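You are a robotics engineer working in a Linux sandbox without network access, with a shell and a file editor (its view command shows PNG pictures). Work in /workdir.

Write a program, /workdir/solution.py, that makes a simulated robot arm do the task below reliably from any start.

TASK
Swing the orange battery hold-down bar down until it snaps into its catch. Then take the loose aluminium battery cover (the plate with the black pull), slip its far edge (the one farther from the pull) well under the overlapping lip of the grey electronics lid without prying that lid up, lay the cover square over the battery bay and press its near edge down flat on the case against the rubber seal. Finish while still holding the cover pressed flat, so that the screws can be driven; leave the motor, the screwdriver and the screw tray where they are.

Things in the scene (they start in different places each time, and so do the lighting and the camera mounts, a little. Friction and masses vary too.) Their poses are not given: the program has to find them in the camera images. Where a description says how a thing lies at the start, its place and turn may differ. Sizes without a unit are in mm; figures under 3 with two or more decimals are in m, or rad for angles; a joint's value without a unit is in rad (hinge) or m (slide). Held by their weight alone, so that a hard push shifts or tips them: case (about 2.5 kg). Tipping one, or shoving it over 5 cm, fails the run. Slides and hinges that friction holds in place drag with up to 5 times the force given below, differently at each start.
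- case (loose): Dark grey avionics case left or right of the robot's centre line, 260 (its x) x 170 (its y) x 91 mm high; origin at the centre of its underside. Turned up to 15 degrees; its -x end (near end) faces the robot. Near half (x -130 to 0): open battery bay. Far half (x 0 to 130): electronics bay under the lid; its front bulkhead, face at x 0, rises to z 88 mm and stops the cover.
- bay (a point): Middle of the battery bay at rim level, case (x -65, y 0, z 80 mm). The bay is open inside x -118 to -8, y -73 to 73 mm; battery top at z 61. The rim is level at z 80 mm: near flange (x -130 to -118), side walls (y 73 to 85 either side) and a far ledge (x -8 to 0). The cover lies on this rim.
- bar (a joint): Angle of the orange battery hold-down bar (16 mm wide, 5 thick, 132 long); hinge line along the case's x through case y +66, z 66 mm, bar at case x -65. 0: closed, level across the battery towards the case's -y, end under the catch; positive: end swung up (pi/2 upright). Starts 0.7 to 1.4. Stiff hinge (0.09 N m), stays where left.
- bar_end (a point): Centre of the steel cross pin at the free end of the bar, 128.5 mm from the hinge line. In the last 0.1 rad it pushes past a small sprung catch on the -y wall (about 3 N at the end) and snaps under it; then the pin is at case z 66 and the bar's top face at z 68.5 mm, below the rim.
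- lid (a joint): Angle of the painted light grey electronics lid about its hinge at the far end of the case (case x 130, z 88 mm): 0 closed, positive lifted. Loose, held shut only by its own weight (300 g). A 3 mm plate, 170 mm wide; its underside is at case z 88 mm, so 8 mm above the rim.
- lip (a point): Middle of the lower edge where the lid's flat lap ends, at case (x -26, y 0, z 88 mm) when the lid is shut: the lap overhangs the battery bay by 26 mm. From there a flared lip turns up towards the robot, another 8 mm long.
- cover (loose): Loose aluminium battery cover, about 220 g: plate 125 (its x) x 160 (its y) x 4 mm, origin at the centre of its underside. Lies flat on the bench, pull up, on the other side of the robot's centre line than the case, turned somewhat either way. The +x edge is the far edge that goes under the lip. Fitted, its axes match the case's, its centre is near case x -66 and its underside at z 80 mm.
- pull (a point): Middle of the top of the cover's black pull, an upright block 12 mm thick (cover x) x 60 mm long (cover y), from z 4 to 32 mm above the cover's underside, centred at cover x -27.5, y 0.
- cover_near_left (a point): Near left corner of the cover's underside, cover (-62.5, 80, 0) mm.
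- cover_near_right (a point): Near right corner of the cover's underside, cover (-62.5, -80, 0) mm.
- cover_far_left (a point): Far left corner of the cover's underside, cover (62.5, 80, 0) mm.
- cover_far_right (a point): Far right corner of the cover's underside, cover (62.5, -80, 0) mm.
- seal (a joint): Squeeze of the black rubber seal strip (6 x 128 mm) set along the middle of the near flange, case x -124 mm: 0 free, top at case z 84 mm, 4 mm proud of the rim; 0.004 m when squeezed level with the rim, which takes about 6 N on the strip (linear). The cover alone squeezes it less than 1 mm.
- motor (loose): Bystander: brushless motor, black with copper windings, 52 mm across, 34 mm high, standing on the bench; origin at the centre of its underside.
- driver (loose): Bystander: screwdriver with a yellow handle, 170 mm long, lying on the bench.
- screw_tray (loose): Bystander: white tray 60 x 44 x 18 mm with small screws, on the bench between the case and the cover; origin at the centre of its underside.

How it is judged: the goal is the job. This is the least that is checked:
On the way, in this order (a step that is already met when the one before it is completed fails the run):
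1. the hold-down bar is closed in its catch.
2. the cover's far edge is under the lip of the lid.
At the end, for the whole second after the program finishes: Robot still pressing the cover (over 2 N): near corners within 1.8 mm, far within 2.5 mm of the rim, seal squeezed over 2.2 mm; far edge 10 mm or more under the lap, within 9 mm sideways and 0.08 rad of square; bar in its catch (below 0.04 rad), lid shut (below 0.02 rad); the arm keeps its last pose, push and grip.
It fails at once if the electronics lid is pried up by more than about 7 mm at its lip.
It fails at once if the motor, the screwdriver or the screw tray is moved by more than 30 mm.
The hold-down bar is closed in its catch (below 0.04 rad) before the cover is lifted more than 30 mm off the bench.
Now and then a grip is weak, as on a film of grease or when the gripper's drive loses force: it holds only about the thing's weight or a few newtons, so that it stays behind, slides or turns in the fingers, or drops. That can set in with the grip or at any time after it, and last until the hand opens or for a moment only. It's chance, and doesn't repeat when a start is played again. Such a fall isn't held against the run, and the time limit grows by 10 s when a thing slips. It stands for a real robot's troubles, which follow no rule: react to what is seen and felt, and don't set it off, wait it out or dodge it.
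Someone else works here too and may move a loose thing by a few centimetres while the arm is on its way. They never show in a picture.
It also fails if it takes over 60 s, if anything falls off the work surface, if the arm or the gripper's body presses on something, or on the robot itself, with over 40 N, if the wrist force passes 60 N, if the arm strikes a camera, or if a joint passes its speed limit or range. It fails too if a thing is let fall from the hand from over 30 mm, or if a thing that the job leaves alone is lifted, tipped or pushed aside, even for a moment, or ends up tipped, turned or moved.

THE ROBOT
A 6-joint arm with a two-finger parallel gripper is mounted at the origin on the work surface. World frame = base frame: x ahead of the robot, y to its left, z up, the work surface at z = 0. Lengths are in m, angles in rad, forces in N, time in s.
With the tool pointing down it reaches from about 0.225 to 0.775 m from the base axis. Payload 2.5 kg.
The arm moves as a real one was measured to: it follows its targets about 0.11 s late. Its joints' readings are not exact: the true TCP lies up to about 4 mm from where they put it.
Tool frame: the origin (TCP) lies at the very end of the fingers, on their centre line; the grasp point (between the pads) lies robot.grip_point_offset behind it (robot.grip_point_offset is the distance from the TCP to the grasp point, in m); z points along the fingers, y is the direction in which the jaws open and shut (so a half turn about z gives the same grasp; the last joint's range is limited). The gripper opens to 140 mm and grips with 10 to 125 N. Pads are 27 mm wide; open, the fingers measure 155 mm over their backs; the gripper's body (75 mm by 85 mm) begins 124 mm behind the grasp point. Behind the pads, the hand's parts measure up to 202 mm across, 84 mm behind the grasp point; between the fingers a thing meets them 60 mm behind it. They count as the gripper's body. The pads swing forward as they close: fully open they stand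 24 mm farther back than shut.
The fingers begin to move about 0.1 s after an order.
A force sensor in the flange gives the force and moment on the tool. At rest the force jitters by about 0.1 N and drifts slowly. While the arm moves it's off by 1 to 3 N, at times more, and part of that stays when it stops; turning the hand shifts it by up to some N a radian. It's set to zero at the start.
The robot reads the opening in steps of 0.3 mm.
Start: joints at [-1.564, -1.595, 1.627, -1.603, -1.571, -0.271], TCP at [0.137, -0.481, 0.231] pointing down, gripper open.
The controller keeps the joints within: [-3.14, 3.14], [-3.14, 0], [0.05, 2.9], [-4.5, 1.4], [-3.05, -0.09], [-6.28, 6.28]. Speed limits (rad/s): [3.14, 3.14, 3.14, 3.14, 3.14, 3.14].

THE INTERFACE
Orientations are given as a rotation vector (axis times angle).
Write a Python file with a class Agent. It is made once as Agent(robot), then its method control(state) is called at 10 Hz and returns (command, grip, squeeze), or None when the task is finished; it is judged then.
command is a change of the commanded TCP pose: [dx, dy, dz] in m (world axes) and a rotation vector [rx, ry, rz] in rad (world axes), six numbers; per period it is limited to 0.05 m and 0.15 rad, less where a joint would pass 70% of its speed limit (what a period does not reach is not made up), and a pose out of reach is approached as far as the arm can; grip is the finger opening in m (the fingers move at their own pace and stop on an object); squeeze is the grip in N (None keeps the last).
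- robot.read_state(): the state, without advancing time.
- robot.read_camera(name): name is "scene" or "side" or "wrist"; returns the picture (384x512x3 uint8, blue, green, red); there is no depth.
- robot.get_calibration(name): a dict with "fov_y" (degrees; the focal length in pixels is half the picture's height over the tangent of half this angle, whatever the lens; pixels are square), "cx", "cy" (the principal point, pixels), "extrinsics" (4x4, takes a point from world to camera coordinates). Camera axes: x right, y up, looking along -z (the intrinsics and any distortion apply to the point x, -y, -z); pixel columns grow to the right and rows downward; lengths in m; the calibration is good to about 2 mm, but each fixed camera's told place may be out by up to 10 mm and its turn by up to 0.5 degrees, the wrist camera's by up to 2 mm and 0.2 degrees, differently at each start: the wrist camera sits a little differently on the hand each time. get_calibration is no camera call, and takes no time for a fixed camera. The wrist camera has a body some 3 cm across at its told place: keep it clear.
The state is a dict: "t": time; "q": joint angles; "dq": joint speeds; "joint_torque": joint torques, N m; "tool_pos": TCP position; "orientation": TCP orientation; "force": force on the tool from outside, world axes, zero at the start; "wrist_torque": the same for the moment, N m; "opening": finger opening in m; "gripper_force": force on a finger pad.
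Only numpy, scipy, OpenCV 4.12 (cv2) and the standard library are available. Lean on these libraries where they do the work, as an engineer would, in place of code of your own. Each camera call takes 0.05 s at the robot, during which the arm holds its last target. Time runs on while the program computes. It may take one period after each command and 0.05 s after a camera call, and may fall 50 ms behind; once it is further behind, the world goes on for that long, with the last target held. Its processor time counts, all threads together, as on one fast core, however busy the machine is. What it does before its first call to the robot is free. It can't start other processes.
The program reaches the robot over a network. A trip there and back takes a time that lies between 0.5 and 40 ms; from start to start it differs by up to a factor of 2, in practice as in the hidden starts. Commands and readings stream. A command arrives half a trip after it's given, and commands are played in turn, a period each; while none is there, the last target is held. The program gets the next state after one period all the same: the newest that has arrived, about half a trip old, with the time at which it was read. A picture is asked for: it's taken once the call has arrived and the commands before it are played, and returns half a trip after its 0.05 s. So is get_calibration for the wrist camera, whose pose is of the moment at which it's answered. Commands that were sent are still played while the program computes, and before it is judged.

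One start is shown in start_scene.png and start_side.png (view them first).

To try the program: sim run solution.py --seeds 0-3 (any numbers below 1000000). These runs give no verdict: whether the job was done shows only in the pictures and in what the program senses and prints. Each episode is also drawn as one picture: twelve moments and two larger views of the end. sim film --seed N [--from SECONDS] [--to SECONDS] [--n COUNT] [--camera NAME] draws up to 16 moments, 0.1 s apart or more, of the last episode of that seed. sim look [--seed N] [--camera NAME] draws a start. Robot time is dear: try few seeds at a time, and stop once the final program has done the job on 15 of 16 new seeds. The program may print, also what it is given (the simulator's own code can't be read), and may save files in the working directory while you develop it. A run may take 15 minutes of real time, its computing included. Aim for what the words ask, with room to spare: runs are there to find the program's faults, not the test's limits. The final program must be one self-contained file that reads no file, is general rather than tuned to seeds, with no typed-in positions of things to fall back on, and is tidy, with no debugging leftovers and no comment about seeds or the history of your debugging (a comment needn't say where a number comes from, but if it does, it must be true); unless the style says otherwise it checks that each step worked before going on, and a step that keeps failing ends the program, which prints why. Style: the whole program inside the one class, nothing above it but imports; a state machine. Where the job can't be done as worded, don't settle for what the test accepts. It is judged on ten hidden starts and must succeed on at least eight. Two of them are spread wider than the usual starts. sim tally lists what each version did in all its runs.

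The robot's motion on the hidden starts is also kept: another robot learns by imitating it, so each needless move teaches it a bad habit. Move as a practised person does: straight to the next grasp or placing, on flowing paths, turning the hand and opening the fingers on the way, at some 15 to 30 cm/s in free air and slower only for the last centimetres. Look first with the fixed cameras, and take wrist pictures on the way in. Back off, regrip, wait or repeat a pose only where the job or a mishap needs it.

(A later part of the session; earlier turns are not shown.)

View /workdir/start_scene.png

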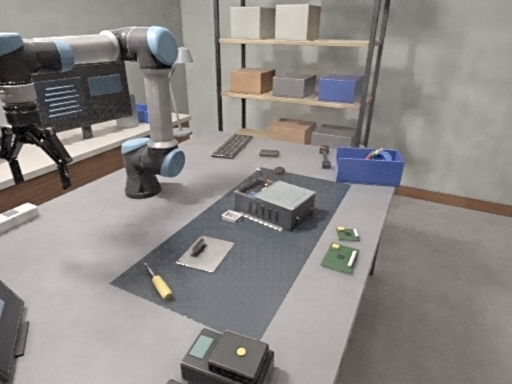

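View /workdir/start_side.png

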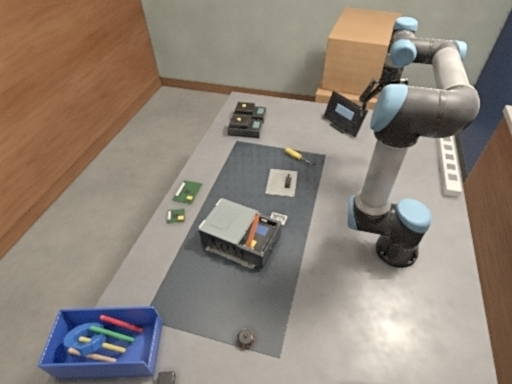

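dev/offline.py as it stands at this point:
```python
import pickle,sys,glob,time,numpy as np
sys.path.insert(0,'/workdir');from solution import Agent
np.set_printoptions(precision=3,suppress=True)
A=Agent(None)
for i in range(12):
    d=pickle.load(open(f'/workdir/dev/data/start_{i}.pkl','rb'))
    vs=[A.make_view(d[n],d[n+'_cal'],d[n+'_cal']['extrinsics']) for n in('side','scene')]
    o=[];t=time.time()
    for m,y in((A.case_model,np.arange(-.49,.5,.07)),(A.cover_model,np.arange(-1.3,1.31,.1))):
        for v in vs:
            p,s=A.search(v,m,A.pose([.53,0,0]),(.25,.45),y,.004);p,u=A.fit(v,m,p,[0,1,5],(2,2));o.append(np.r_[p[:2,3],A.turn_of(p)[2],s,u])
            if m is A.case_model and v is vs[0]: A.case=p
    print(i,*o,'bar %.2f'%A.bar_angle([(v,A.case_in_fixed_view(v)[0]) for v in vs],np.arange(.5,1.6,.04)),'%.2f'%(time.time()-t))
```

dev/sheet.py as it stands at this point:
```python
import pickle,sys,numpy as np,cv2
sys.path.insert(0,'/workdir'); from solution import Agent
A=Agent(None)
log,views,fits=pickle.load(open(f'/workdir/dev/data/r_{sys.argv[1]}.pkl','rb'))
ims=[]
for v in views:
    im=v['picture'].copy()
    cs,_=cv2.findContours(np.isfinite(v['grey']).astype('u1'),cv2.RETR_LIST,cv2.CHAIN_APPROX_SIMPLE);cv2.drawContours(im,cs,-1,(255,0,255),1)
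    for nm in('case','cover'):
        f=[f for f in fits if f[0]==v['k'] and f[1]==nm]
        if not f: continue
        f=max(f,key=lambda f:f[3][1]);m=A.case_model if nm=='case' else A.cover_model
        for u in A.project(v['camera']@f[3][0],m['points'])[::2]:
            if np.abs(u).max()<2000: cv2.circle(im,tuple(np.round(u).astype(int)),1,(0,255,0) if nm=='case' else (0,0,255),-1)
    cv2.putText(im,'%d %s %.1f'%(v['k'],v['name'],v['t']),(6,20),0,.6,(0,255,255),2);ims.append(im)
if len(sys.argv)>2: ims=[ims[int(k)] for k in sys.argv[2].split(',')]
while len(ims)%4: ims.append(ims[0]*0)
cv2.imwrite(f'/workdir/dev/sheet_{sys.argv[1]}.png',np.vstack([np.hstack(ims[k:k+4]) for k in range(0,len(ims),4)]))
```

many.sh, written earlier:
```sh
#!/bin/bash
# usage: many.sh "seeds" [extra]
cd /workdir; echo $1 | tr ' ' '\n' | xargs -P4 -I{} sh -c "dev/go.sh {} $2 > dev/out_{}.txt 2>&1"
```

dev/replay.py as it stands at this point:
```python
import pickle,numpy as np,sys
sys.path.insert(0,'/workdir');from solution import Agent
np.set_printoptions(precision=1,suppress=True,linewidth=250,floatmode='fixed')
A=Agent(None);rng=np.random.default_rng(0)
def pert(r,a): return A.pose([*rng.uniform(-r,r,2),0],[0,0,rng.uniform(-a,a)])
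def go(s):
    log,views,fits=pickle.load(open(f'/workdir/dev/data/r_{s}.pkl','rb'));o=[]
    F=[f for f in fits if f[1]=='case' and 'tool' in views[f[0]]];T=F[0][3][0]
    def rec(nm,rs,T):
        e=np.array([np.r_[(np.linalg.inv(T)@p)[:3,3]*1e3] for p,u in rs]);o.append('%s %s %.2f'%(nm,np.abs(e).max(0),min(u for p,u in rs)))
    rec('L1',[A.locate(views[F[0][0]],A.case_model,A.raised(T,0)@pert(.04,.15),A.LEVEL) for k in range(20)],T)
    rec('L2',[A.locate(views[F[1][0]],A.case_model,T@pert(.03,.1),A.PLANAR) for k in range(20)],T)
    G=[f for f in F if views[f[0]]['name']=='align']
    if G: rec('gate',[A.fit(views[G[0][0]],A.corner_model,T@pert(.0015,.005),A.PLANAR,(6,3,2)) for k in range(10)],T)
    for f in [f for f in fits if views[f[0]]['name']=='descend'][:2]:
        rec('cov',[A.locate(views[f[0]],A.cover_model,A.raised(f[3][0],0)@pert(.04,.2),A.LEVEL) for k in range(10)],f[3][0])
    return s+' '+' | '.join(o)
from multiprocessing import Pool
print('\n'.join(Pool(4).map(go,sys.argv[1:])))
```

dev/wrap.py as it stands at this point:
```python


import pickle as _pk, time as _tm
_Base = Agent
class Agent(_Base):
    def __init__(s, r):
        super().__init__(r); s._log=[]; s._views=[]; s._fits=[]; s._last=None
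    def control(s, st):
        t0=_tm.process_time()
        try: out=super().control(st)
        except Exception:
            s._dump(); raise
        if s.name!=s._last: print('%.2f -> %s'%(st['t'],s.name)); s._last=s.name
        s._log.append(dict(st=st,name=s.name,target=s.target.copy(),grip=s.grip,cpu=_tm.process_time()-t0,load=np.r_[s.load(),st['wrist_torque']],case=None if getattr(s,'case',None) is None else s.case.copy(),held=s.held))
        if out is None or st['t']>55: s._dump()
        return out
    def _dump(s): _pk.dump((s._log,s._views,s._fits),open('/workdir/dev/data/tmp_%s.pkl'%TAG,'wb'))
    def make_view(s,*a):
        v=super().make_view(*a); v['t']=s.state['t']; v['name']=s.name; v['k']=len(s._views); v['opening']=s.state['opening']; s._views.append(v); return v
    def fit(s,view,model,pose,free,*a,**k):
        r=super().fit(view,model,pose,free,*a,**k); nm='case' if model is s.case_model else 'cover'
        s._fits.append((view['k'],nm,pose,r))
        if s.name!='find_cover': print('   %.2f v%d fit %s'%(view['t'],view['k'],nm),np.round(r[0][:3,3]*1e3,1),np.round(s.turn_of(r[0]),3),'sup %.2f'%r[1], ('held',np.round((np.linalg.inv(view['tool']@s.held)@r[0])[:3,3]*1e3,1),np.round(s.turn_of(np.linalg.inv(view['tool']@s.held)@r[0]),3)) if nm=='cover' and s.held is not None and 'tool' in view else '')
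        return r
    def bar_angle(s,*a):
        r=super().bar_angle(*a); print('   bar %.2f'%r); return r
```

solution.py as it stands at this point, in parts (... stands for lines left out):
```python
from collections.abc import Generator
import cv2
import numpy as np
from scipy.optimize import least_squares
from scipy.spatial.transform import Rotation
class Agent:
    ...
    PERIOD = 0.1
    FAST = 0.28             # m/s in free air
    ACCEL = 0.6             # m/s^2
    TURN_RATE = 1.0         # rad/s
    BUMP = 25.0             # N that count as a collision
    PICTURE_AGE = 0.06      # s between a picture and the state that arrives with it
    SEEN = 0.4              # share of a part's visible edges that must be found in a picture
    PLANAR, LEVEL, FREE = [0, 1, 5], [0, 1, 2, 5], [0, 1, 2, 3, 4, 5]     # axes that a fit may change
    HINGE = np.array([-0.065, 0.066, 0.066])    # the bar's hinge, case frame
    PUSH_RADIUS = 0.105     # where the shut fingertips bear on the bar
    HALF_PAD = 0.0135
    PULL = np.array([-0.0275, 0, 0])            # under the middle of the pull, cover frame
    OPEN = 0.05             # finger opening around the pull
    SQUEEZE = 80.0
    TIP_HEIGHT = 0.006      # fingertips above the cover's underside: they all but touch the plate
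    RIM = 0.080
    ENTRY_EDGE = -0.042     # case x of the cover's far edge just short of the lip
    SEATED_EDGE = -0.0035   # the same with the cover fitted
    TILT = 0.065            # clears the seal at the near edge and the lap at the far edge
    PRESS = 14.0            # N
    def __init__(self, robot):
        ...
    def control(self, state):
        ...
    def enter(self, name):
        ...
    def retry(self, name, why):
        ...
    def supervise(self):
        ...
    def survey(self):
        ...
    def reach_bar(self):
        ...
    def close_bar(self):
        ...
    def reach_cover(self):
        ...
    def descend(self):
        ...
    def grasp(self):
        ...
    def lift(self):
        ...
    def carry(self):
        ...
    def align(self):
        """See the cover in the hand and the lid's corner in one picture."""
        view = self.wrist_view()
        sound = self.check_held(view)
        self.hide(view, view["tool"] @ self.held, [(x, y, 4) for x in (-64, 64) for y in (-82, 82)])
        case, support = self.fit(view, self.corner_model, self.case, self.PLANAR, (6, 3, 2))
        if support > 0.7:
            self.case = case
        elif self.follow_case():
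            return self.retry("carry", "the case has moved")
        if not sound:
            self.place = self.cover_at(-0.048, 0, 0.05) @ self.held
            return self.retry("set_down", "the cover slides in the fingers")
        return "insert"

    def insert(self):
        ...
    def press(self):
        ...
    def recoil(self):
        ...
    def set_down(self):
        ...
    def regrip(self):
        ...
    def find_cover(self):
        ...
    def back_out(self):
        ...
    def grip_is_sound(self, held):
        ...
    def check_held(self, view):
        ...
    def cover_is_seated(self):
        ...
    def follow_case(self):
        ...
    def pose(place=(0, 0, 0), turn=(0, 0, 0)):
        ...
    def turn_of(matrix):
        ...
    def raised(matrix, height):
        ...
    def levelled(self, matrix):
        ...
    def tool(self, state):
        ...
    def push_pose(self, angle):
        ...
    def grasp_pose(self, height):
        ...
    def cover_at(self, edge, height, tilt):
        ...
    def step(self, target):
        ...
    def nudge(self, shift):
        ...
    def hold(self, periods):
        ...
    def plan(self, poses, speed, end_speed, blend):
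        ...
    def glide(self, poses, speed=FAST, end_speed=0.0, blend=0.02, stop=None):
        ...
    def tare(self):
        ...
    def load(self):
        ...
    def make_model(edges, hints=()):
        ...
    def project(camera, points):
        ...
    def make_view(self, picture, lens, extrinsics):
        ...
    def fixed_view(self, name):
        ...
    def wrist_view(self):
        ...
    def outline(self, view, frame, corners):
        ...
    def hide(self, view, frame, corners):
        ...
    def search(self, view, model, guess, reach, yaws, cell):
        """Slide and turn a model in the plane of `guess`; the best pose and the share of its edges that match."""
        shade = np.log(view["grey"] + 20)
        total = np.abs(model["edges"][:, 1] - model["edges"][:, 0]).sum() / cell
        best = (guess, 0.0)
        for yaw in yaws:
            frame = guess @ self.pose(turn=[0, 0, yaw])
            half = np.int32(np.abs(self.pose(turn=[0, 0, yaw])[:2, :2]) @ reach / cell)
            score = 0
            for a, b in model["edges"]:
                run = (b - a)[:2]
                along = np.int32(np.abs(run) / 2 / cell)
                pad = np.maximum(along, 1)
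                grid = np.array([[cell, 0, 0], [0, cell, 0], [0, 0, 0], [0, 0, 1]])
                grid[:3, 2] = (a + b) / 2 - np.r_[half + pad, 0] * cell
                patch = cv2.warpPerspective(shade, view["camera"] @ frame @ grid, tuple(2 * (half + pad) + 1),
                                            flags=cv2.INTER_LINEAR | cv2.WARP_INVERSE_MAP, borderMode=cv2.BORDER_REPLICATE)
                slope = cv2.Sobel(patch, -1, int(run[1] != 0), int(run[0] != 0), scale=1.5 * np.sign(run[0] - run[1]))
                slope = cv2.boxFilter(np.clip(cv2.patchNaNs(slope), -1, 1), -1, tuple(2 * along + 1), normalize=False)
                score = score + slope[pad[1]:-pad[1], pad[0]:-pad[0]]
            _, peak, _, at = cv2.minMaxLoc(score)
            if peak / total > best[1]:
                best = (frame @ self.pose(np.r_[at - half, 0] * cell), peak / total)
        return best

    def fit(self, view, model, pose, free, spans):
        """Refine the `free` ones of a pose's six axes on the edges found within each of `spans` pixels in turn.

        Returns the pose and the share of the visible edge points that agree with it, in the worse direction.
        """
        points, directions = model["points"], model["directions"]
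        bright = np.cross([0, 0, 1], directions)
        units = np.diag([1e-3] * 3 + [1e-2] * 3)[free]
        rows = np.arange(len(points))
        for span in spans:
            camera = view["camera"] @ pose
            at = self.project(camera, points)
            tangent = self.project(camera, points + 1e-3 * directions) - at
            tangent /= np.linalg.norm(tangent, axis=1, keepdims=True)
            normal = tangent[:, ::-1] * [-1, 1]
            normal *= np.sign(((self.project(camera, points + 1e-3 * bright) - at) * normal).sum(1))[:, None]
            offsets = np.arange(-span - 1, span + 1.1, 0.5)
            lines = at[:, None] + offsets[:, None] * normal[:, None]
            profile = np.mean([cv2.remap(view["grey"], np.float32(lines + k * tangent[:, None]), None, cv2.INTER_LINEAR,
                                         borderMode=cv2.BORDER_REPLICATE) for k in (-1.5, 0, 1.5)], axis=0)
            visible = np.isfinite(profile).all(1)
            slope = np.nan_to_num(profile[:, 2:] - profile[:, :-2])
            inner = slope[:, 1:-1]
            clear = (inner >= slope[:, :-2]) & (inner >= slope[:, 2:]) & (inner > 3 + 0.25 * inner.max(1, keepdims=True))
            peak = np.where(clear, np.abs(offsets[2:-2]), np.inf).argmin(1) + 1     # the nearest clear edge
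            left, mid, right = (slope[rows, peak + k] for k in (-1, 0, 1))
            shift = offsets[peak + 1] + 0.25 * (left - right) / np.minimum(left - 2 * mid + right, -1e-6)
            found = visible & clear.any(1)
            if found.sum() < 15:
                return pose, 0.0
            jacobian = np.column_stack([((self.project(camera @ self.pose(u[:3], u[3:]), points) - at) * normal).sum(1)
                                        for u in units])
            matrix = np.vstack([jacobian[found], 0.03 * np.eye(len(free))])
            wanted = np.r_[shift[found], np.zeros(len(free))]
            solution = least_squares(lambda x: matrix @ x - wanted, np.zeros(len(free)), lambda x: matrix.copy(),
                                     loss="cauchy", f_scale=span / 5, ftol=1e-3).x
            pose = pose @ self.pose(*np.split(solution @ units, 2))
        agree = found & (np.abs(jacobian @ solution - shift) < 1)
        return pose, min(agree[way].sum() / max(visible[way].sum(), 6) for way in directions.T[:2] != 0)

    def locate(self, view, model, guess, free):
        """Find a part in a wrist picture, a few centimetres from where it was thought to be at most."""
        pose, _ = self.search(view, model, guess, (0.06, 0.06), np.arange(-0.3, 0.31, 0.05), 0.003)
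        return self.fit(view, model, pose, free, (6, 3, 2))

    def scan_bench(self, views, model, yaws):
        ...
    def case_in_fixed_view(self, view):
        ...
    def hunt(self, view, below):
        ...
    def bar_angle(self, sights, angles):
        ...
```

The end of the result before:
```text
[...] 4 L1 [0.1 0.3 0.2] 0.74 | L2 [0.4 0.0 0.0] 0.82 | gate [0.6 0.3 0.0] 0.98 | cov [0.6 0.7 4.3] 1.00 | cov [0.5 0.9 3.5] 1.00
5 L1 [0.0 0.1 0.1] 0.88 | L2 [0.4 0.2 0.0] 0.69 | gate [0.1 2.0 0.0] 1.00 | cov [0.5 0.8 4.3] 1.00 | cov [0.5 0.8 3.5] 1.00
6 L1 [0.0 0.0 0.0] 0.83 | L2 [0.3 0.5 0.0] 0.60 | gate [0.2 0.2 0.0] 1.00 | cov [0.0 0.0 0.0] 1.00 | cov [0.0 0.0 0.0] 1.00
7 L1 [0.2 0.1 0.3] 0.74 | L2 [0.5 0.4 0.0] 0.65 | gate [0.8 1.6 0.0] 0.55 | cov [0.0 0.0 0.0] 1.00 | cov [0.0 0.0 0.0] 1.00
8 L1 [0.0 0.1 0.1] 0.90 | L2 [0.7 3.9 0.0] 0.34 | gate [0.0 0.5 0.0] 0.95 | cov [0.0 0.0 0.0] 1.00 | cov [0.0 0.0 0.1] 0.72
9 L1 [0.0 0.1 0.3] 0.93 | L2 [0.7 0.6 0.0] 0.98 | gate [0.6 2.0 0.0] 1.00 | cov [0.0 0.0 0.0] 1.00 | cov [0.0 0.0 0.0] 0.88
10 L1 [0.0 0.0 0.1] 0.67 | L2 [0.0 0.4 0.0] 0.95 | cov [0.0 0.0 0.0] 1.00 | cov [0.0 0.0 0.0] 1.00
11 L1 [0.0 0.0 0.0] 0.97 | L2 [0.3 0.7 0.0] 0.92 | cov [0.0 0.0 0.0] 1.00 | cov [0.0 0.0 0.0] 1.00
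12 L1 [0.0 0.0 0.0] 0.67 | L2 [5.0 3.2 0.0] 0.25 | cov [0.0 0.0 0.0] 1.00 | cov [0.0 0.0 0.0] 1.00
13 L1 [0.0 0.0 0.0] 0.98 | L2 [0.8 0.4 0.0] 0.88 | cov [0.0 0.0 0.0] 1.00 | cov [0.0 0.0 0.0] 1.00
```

```bash
cd /workdir; cp solution.py dev/s_a.py; sed -i 's/3 + 0.25 \* inner/3 + 0.45 * inner/; s/np.clip(cv2.patchNaNs(slope), -1, 1)/np.clip(cv2.patchNaNs(slope), -0.2, 1)/' solution.py; python3 dev/replay.py 3 4 5 6 7 8 9 10 11 12 13; python3 dev/offline.py
```

```text
3 L1 [0.0 0.1 0.1] 0.81 | L2 [0.7 0.0 0.0] 0.69 | gate [1.1 1.2 0.0] 0.62 | cov [0.3 1.1 4.3] 1.00 | cov [0.5 0.8 3.5] 1.00
4 L1 [0.1 0.3 0.2] 0.74 | L2 [0.4 0.0 0.0] 0.82 | gate [0.6 0.3 0.0] 0.98 | cov [0.6 0.7 4.3] 1.00 | cov [0.5 0.9 3.5] 1.00
5 L1 [0.0 0.1 0.0] 0.79 | L2 [0.4 0.2 0.0] 0.69 | gate [0.1 2.0 0.0] 0.95 | cov [0.5 0.8 4.3] 1.00 | cov [0.5 0.8 3.5] 1.00
6 L1 [0.0 0.0 0.0] 0.83 | L2 [0.3 0.5 0.0] 0.60 | gate [0.2 0.2 0.0] 0.97 | cov [0.0 0.0 0.0] 1.00 | cov [0.0 0.0 0.0] 1.00
7 L1 [0.1 0.1 0.2] 0.74 | L2 [0.6 0.5 0.0] 0.59 | gate [0.7 1.6 0.0] 1.00 | cov [0.0 0.0 0.0] 1.00 | cov [0.0 0.0 0.0] 1.00
8 L1 [0.0 0.1 0.1] 0.90 | L2 [0.7 3.9 0.0] 0.34 | gate [0.0 0.5 0.0] 0.95 | cov [0.0 0.0 0.0] 1.00 | cov [0.0 0.0 0.1] 0.72
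9 L1 [0.0 0.2 0.4] 0.91 | L2 [0.7 0.6 0.0] 0.98 | gate [0.6 2.0 0.0] 1.00 | cov [0.0 0.0 0.0] 1.00 | cov [0.0 0.0 0.0] 0.88
10 L1 [0.0 0.0 0.1] 0.67 | L2 [0.0 0.4 0.0] 0.95 | cov [0.0 0.0 0.0] 1.00 | cov [0.0 0.0 0.0] 1.00
11 L1 [0.0 0.0 0.0] 0.90 | L2 [0.3 0.7 0.0] 0.88 | cov [0.0 0.0 0.0] 1.00 | cov [0.0 0.0 0.0] 1.00
12 L1 [0.0 0.0 0.0] 0.67 | L2 [5.0 3.2 0.0] 0.25 | cov [0.0 0.0 0.0] 1.00 | cov [0.0 0.0 0.0] 1.00
13 L1 [0.0 0.0 0.0] 0.98 | L2 [0.9 0.5 0.0] 0.86 | cov [0.0 0.0 0.0] 1.00 | cov [0.0 0.0 0.0] 1.00
0 [ 0.537  0.217 -0.247  0.738  0.611] [ 0.532  0.238 -0.31   0.644  0.316] [ 0.577 -0.176  0.483  1.003  1.   ] [ 0.577 -0.169  0.482  0.613  0.523] bar 1.34 0.81
1 [ 0.527 -0.268  0.244  0.644  0.632] [ 0.539 -0.274  0.225  0.785  0.516] [ 0.588  0.12  -0.134  1.005  0.927] [ 0.592  0.116 -0.138  0.866  0.881] bar 0.90 0.81
2 [ 0.569  0.195 -0.21   0.62   0.558] [ 0.555  0.2   -0.24   0.865  0.816] [ 0.524 -0.238 -0.302  1.002  0.984] [ 0.51  -0.245 -0.315  0.869  0.798] bar 0.98 0.81
3 [ 0.552 -0.142  0.063  0.627  0.614] [ 0.553 -0.145  0.038  0.862  0.632] [ 0.601  0.122 -0.231  0.994  0.565] [ 0.602  0.117 -0.247  0.627  0.613] bar 0.94 0.73
4 [ 0.623  0.131 -0.211  0.696  0.442] [ 0.614  0.137 -0.253  0.801  0.463] [ 0.538 -0.193 -0.233  1.004  0.968] [ 0.529 -0.194 -0.27   0.816  0.706] bar 1.02 0.78
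5 [ 0.501 -0.239 -0.088  0.593  0.589] [ 0.501 -0.25  -0.125  0.809  0.768] [ 0.609  0.15  -0.696  0.973  0.862] [ 0.607  0.136 -0.722  0.83   0.761] bar 0.94 0.77
6 [ 0.593  0.199 -0.064  0.766  0.642] [ 0.586  0.204 -0.088  0.81   0.642] [ 0.597 -0.202  0.083  1.003  1.   ] [ 0.593 -0.201  0.093  1.003  0.908] bar 0.62 0.80
7 [ 0.515 -0.192 -0.12   0.596  0.632] [ 0.504 -0.186 -0.161  0.797  0.4  ] [0.494 0.156 0.43  1.005 0.952] [0.488 0.162 0.41  0.886 1.   ] bar 0.78 0.91
8 [0.525 0.203 0.152 0.761 0.674] [0.548 0.19  0.113 0.719 0.789] [ 0.559 -0.306 -0.429  0.993  0.734] [ 0.577 -0.303 -0.428  0.856  0.752] bar 0.62 0.80
9 [ 0.609 -0.069  0.149  0.634  0.684] [ 0.603 -0.084  0.118  0.759  0.684] [0.529 0.169 0.506 1.004 0.952] [0.518 0.17  0.468 0.649 0.452] bar 0.62 0.74
10 [ 0.603  0.228 -0.176  0.654  0.558] [ 0.612  0.231 -0.218  0.631  0.463] [ 0.514 -0.285 -0.044  0.989  0.935] [ 0.517 -0.29  -0.037  0.832  0.523] bar 1.22 0.73
11 [ 0.479  0.288 -0.236  0.649  0.611] [ 0.462  0.276 -0.32   0.676  0.544] [ 0.495 -0.176 -0.608  0.965  0.716] [ 0.476 -0.183 -0.612  0.847  0.798] bar 1.14 0.83
```

```bash
cd /workdir; python3 - <<'E'
s=open('solution.py').read()
def rep(a,b):
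    global s
    assert s.count(a)==1,(a,s.count(a)); s=s.replace(a,b)
rep('''        return self.fit(view, model, pose, free, (6, 3, 2))
''','''        return self.refine(view, model, pose, free)

    def refine(self, view, model, guess, free):
        """The same for a part within a few millimetres of the guess."""
        pose, _ = self.search(view, model, guess, (0.006, 0.006), np.arange(-0.045, 0.05, 0.015), 0.001)
        return self.fit(view, model, pose, free, (4, 3, 2))
''')
rep("self.fit(view, self.corner_model, self.case, self.PLANAR, (6, 3, 2))","self.refine(view, self.corner_model, self.case, self.PLANAR)")
open('solution.py','w').write(s)
E
sed -i 's/A.fit(views\[G\[0\]\[0\]\],A.corner_model,T@pert(.0015,.005),A.PLANAR,(6,3,2))/A.refine(views[G[0][0]],A.corner_model,T@pert(.003,.01),A.PLANAR)/' dev/replay.py; python3 dev/replay.py 3 4 5 6 7 8 9 10 11 12 13
```

```text
3 L1 [0.0 0.1 0.1] 0.80 | L2 [0.7 0.0 0.0] 0.69 | gate [1.1 1.2 0.0] 0.62 | cov [0.3 1.1 4.3] 1.00 | cov [0.5 0.8 3.5] 1.00
4 L1 [0.1 0.3 0.2] 0.74 | L2 [0.4 0.0 0.0] 0.82 | gate [0.6 0.3 0.0] 0.98 | cov [0.6 0.7 4.3] 1.00 | cov [0.5 0.9 3.5] 1.00
5 L1 [0.0 0.1 0.0] 0.79 | L2 [0.4 0.2 0.0] 0.69 | gate [0.1 2.0 0.0] 0.95 | cov [0.5 0.8 4.3] 1.00 | cov [0.5 0.8 3.5] 1.00
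6 L1 [0.0 0.0 0.0] 0.83 | L2 [0.3 0.5 0.0] 0.60 | gate [0.2 0.2 0.0] 0.97 | cov [0.0 0.0 0.0] 1.00 | cov [0.0 0.0 0.0] 1.00
7 L1 [0.1 0.1 0.2] 0.74 | L2 [0.4 0.2 0.0] 0.73 | gate [0.7 1.6 0.0] 1.00 | cov [0.0 0.0 0.0] 1.00 | cov [0.0 0.0 0.0] 1.00
8 L1 [0.0 0.1 0.1] 0.90 | L2 [0.7 0.1 0.0] 0.65 | gate [0.0 0.5 0.0] 0.95 | cov [0.0 0.0 0.0] 1.00 | cov [0.0 0.0 0.1] 0.74
9 L1 [0.0 0.2 0.4] 0.91 | L2 [0.7 0.6 0.0] 0.98 | gate [0.6 2.0 0.0] 1.00 | cov [0.0 0.0 0.0] 1.00 | cov [0.0 0.0 0.0] 0.88
10 L1 [0.0 0.0 0.1] 0.67 | L2 [0.0 0.3 0.0] 0.95 | cov [0.0 0.0 0.0] 1.00 | cov [0.0 0.0 0.0] 1.00
11 L1 [0.0 0.0 0.0] 0.90 | L2 [0.3 0.7 0.0] 0.88 | cov [0.0 0.0 0.0] 1.00 | cov [0.0 0.0 0.0] 1.00
12 L1 [0.0 0.0 0.0] 0.67 | L2 [0.5 0.4 0.0] 0.62 | cov [0.0 0.0 0.0] 1.00 | cov [0.0 0.0 0.0] 1.00
13 L1 [0.0 0.0 0.0] 0.98 | L2 [0.9 0.5 0.0] 0.86 | cov [0.0 0.0 0.0] 1.00 | cov [0.0 0.0 0.0] 1.00
```

```bash
cd /workdir; cat > dev/drop.py <<'E'
DIST={'10':.26,'11':.15,'12':.11,'13':.04}.get(TAG,.13)
_ctl=Agent.control
def _c(s,st):
    out=_ctl(s,st)
    n=getattr(s,'_n',0)
    if n==0 and s.name=='carry' and abs((np.linalg.inv(s.case)@s.cover)[1,3])<DIST+.04: n=1; print('   DROP at',st['t'])
    if 1<=n<=2 and out is not None: out=(out[0],.02,out[2]); n+=1
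    s._n=n
    return out
Agent.control=_c
_sup=Agent.supervise
def _s(s):
    if getattr(s,'_n',0)>0 and s.held is not None and not getattr(s,'_done',0):
        if s.state['opening']>.004: s.cover=s.tool(s.state)@s.held; return
        s._done=1
    _sup(s)
Agent.supervise=_s
E
dev/many.sh "10 11" dev/drop.py; for s in 10 11; do grep -v "v[0-4] fit" dev/out_$s.txt | cut -c1-190; done
```

```text
seed 10: ran (21.87 s, 0.17 s of it while the program computed)
  peaks (forces smoothed over 0.04 s; joint_speed as a share of its limit): {'wrist_N': 15.42, 'joint_speed': 0.33}
  printed:
       bar 1.22
    0.00 -> reach_bar
       bar 1.14
    4.67 -> close_bar
    6.36 -> reach_cover
       8.93 v5 fit cover [ 516.8 -305.7   -0.8] [ 0.    0.   -0.04] sup 1.00 
    8.93 -> descend
       9.51 v6 fit cover [ 516.6 -306.4   -2.2] [ 0.     0.    -0.039] sup 1.00 
    9.51 -> grasp
       10.49 v7 fit cover [ 517.1 -306.7   -4. ] [ 0.     0.    -0.037] sup 1.00 
    10.49 -> lift
       10.97 v8 fit cover [ 516.8 -306.5   17.2] [ 0.009  0.001 -0.036] sup 1.00 ('held', array([-0.1, -0. ,  0.7]), array([0.008, 0.   , 0.001]))
    10.97 -> carry
       DROP at 12.4583
    Trying again: the cover slipped out of the fingers.
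    12.86 -> find_cover
       14.73 v10 fit cover [512.5  39.6   8.2] [ 0.009  0.154 -0.127] sup 0.95 
    14.73 -> descend
       15.21 v11 fit cover [512.3  39.3   7.6] [ 0.007  0.16  -0.127] sup 0.97 
    15.21 -> grasp
       16.09 v12 fit cover [512.9  39.3   6.3] [ 0.013  0.162 -0.123] sup 1.00 
    16.09 -> lift
       16.57 v13 fit cover [515.9  38.9  26.4] [ 0.013  0.16  -0.123] sup 0.98 ('held', array([-0. ,  0. , -0.3]), array([ 0.,  0., -0.]))
    16.57 -> carry
       18.26 v14 fit cover [490.8 228.3 109. ] [ 0.011  0.065 -0.176] sup 0.92 ('held', array([-0.1,  0.2,  0. ]), array([ 0.005, -0.   , -0.   ]))
       18.26 v14 fit cover [608.2 211.1  -4. ] [ 0.     0.    -0.178] sup 1.00 ('held', array([ 125.6,    3.8, -104.9]), array([ 0.   , -0.065, -0.002]))
    18.26 -> insert
    19.53 -> press
       20.43 v15 fit cover [543.2 222.8  76.9] [ 0.    -0.001 -0.178] sup 1.00 ('held', array([-0.4,  0.1, -0.3]), array([-0.,  0.,  0.]))
    Done: the bar is latched and the cover is held flat under the lip.
    20.43 -> None
seed 10 drawn, picture: /workdir/pics/film_32_10.png
1 run
seed 11: ran (26.76 s, 1.53 s of it while the program computed)
  peaks (forces smoothed over 0.04 s; joint_speed as a share of its limit): {'wrist_N': 37.41, 'joint_speed': 0.46}
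  printed:
       bar 1.14
    0.00 -> reach_bar
       bar 1.20
    4.60 -> close_bar
    6.29 -> reach_cover
       8.79 v5 fit cover [ 481.1 -170.    -3.4] [ 0.     0.    -0.607] sup 1.00 
    8.79 -> descend
       9.39 v6 fit cover [ 481.5 -170.4   -2.7] [ 0.     0.    -0.607] sup 1.00 
    9.39 -> grasp
       10.38 v7 fit cover [ 480.2 -169.8   -4.1] [ 0.     0.    -0.605] sup 1.00 
    10.38 -> lift
       10.88 v8 fit cover [ 479.6 -169.5   15.4] [ 0.005  0.001 -0.605] sup 1.00 ('held', array([-0. , -0.1,  0.2]), array([ 0.004, -0.   , -0.   ]))
    10.88 -> carry
       DROP at 12.5667
    Trying again: the cover slipped out of the fingers.
    13.07 -> find_cover
       15.32 v10 fit cover [452.  264.6  48.1] [ 0.105 -0.044 -0.245] sup 0.34 
    Trying again: the wrist camera does not find the cover.
       18.02 v12 fit cover [474.4 268.   19.8] [-0.009  0.166 -0.253] sup 0.24 
    Trying again: the wrist camera does not find the cover.
    Trying again: the hand ran into something.
    18.21 -> recoil
    18.61 -> find_cover
       21.17 v14 fit cover [451.8 290.7  90.2] [-0.221 -0.647 -0.249] sup 0.50 
    21.17 -> descend
       21.67 v15 fit cover [500.  287.6 124.6] [-0.072 -0.685 -0.069] sup 0.41 
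       22.27 v16 fit cover [426.6 250.  112.5] [-0.014 -0.871 -0.229] sup 0.34 
    Trying again: the wrist camera does not find the cover.
    22.27 -> find_cover
       25.30 v18 fit cover [393.2 289.8  35.2] [ 0.078 -0.1   -0.224] sup 0.20 
    Stopped: the wrist camera does not find the cover.
    25.30 -> None
seed 11 drawn, picture: /workdir/pics/film_31_11.png
1 run
```

```bash
cd /workdir; sed -i "s/nm='case' if model is s.case_model else 'cover'/nm='cover' if model is s.cover_model else 'case'/" dev/wrap.py; python3 dev/sheet.py 11 9,10,11,12,13,14,15,16; python3 dev/sheet.py 10 9,10,12,13; sim film --seed 11 --from 12.5 --to 14 --n 8 --camera side
```

View /workdir/dev/sheet_11.png

View /workdir/dev/sheet_10.png

```text
picture: /workdir/pics/part_0_11.png
```

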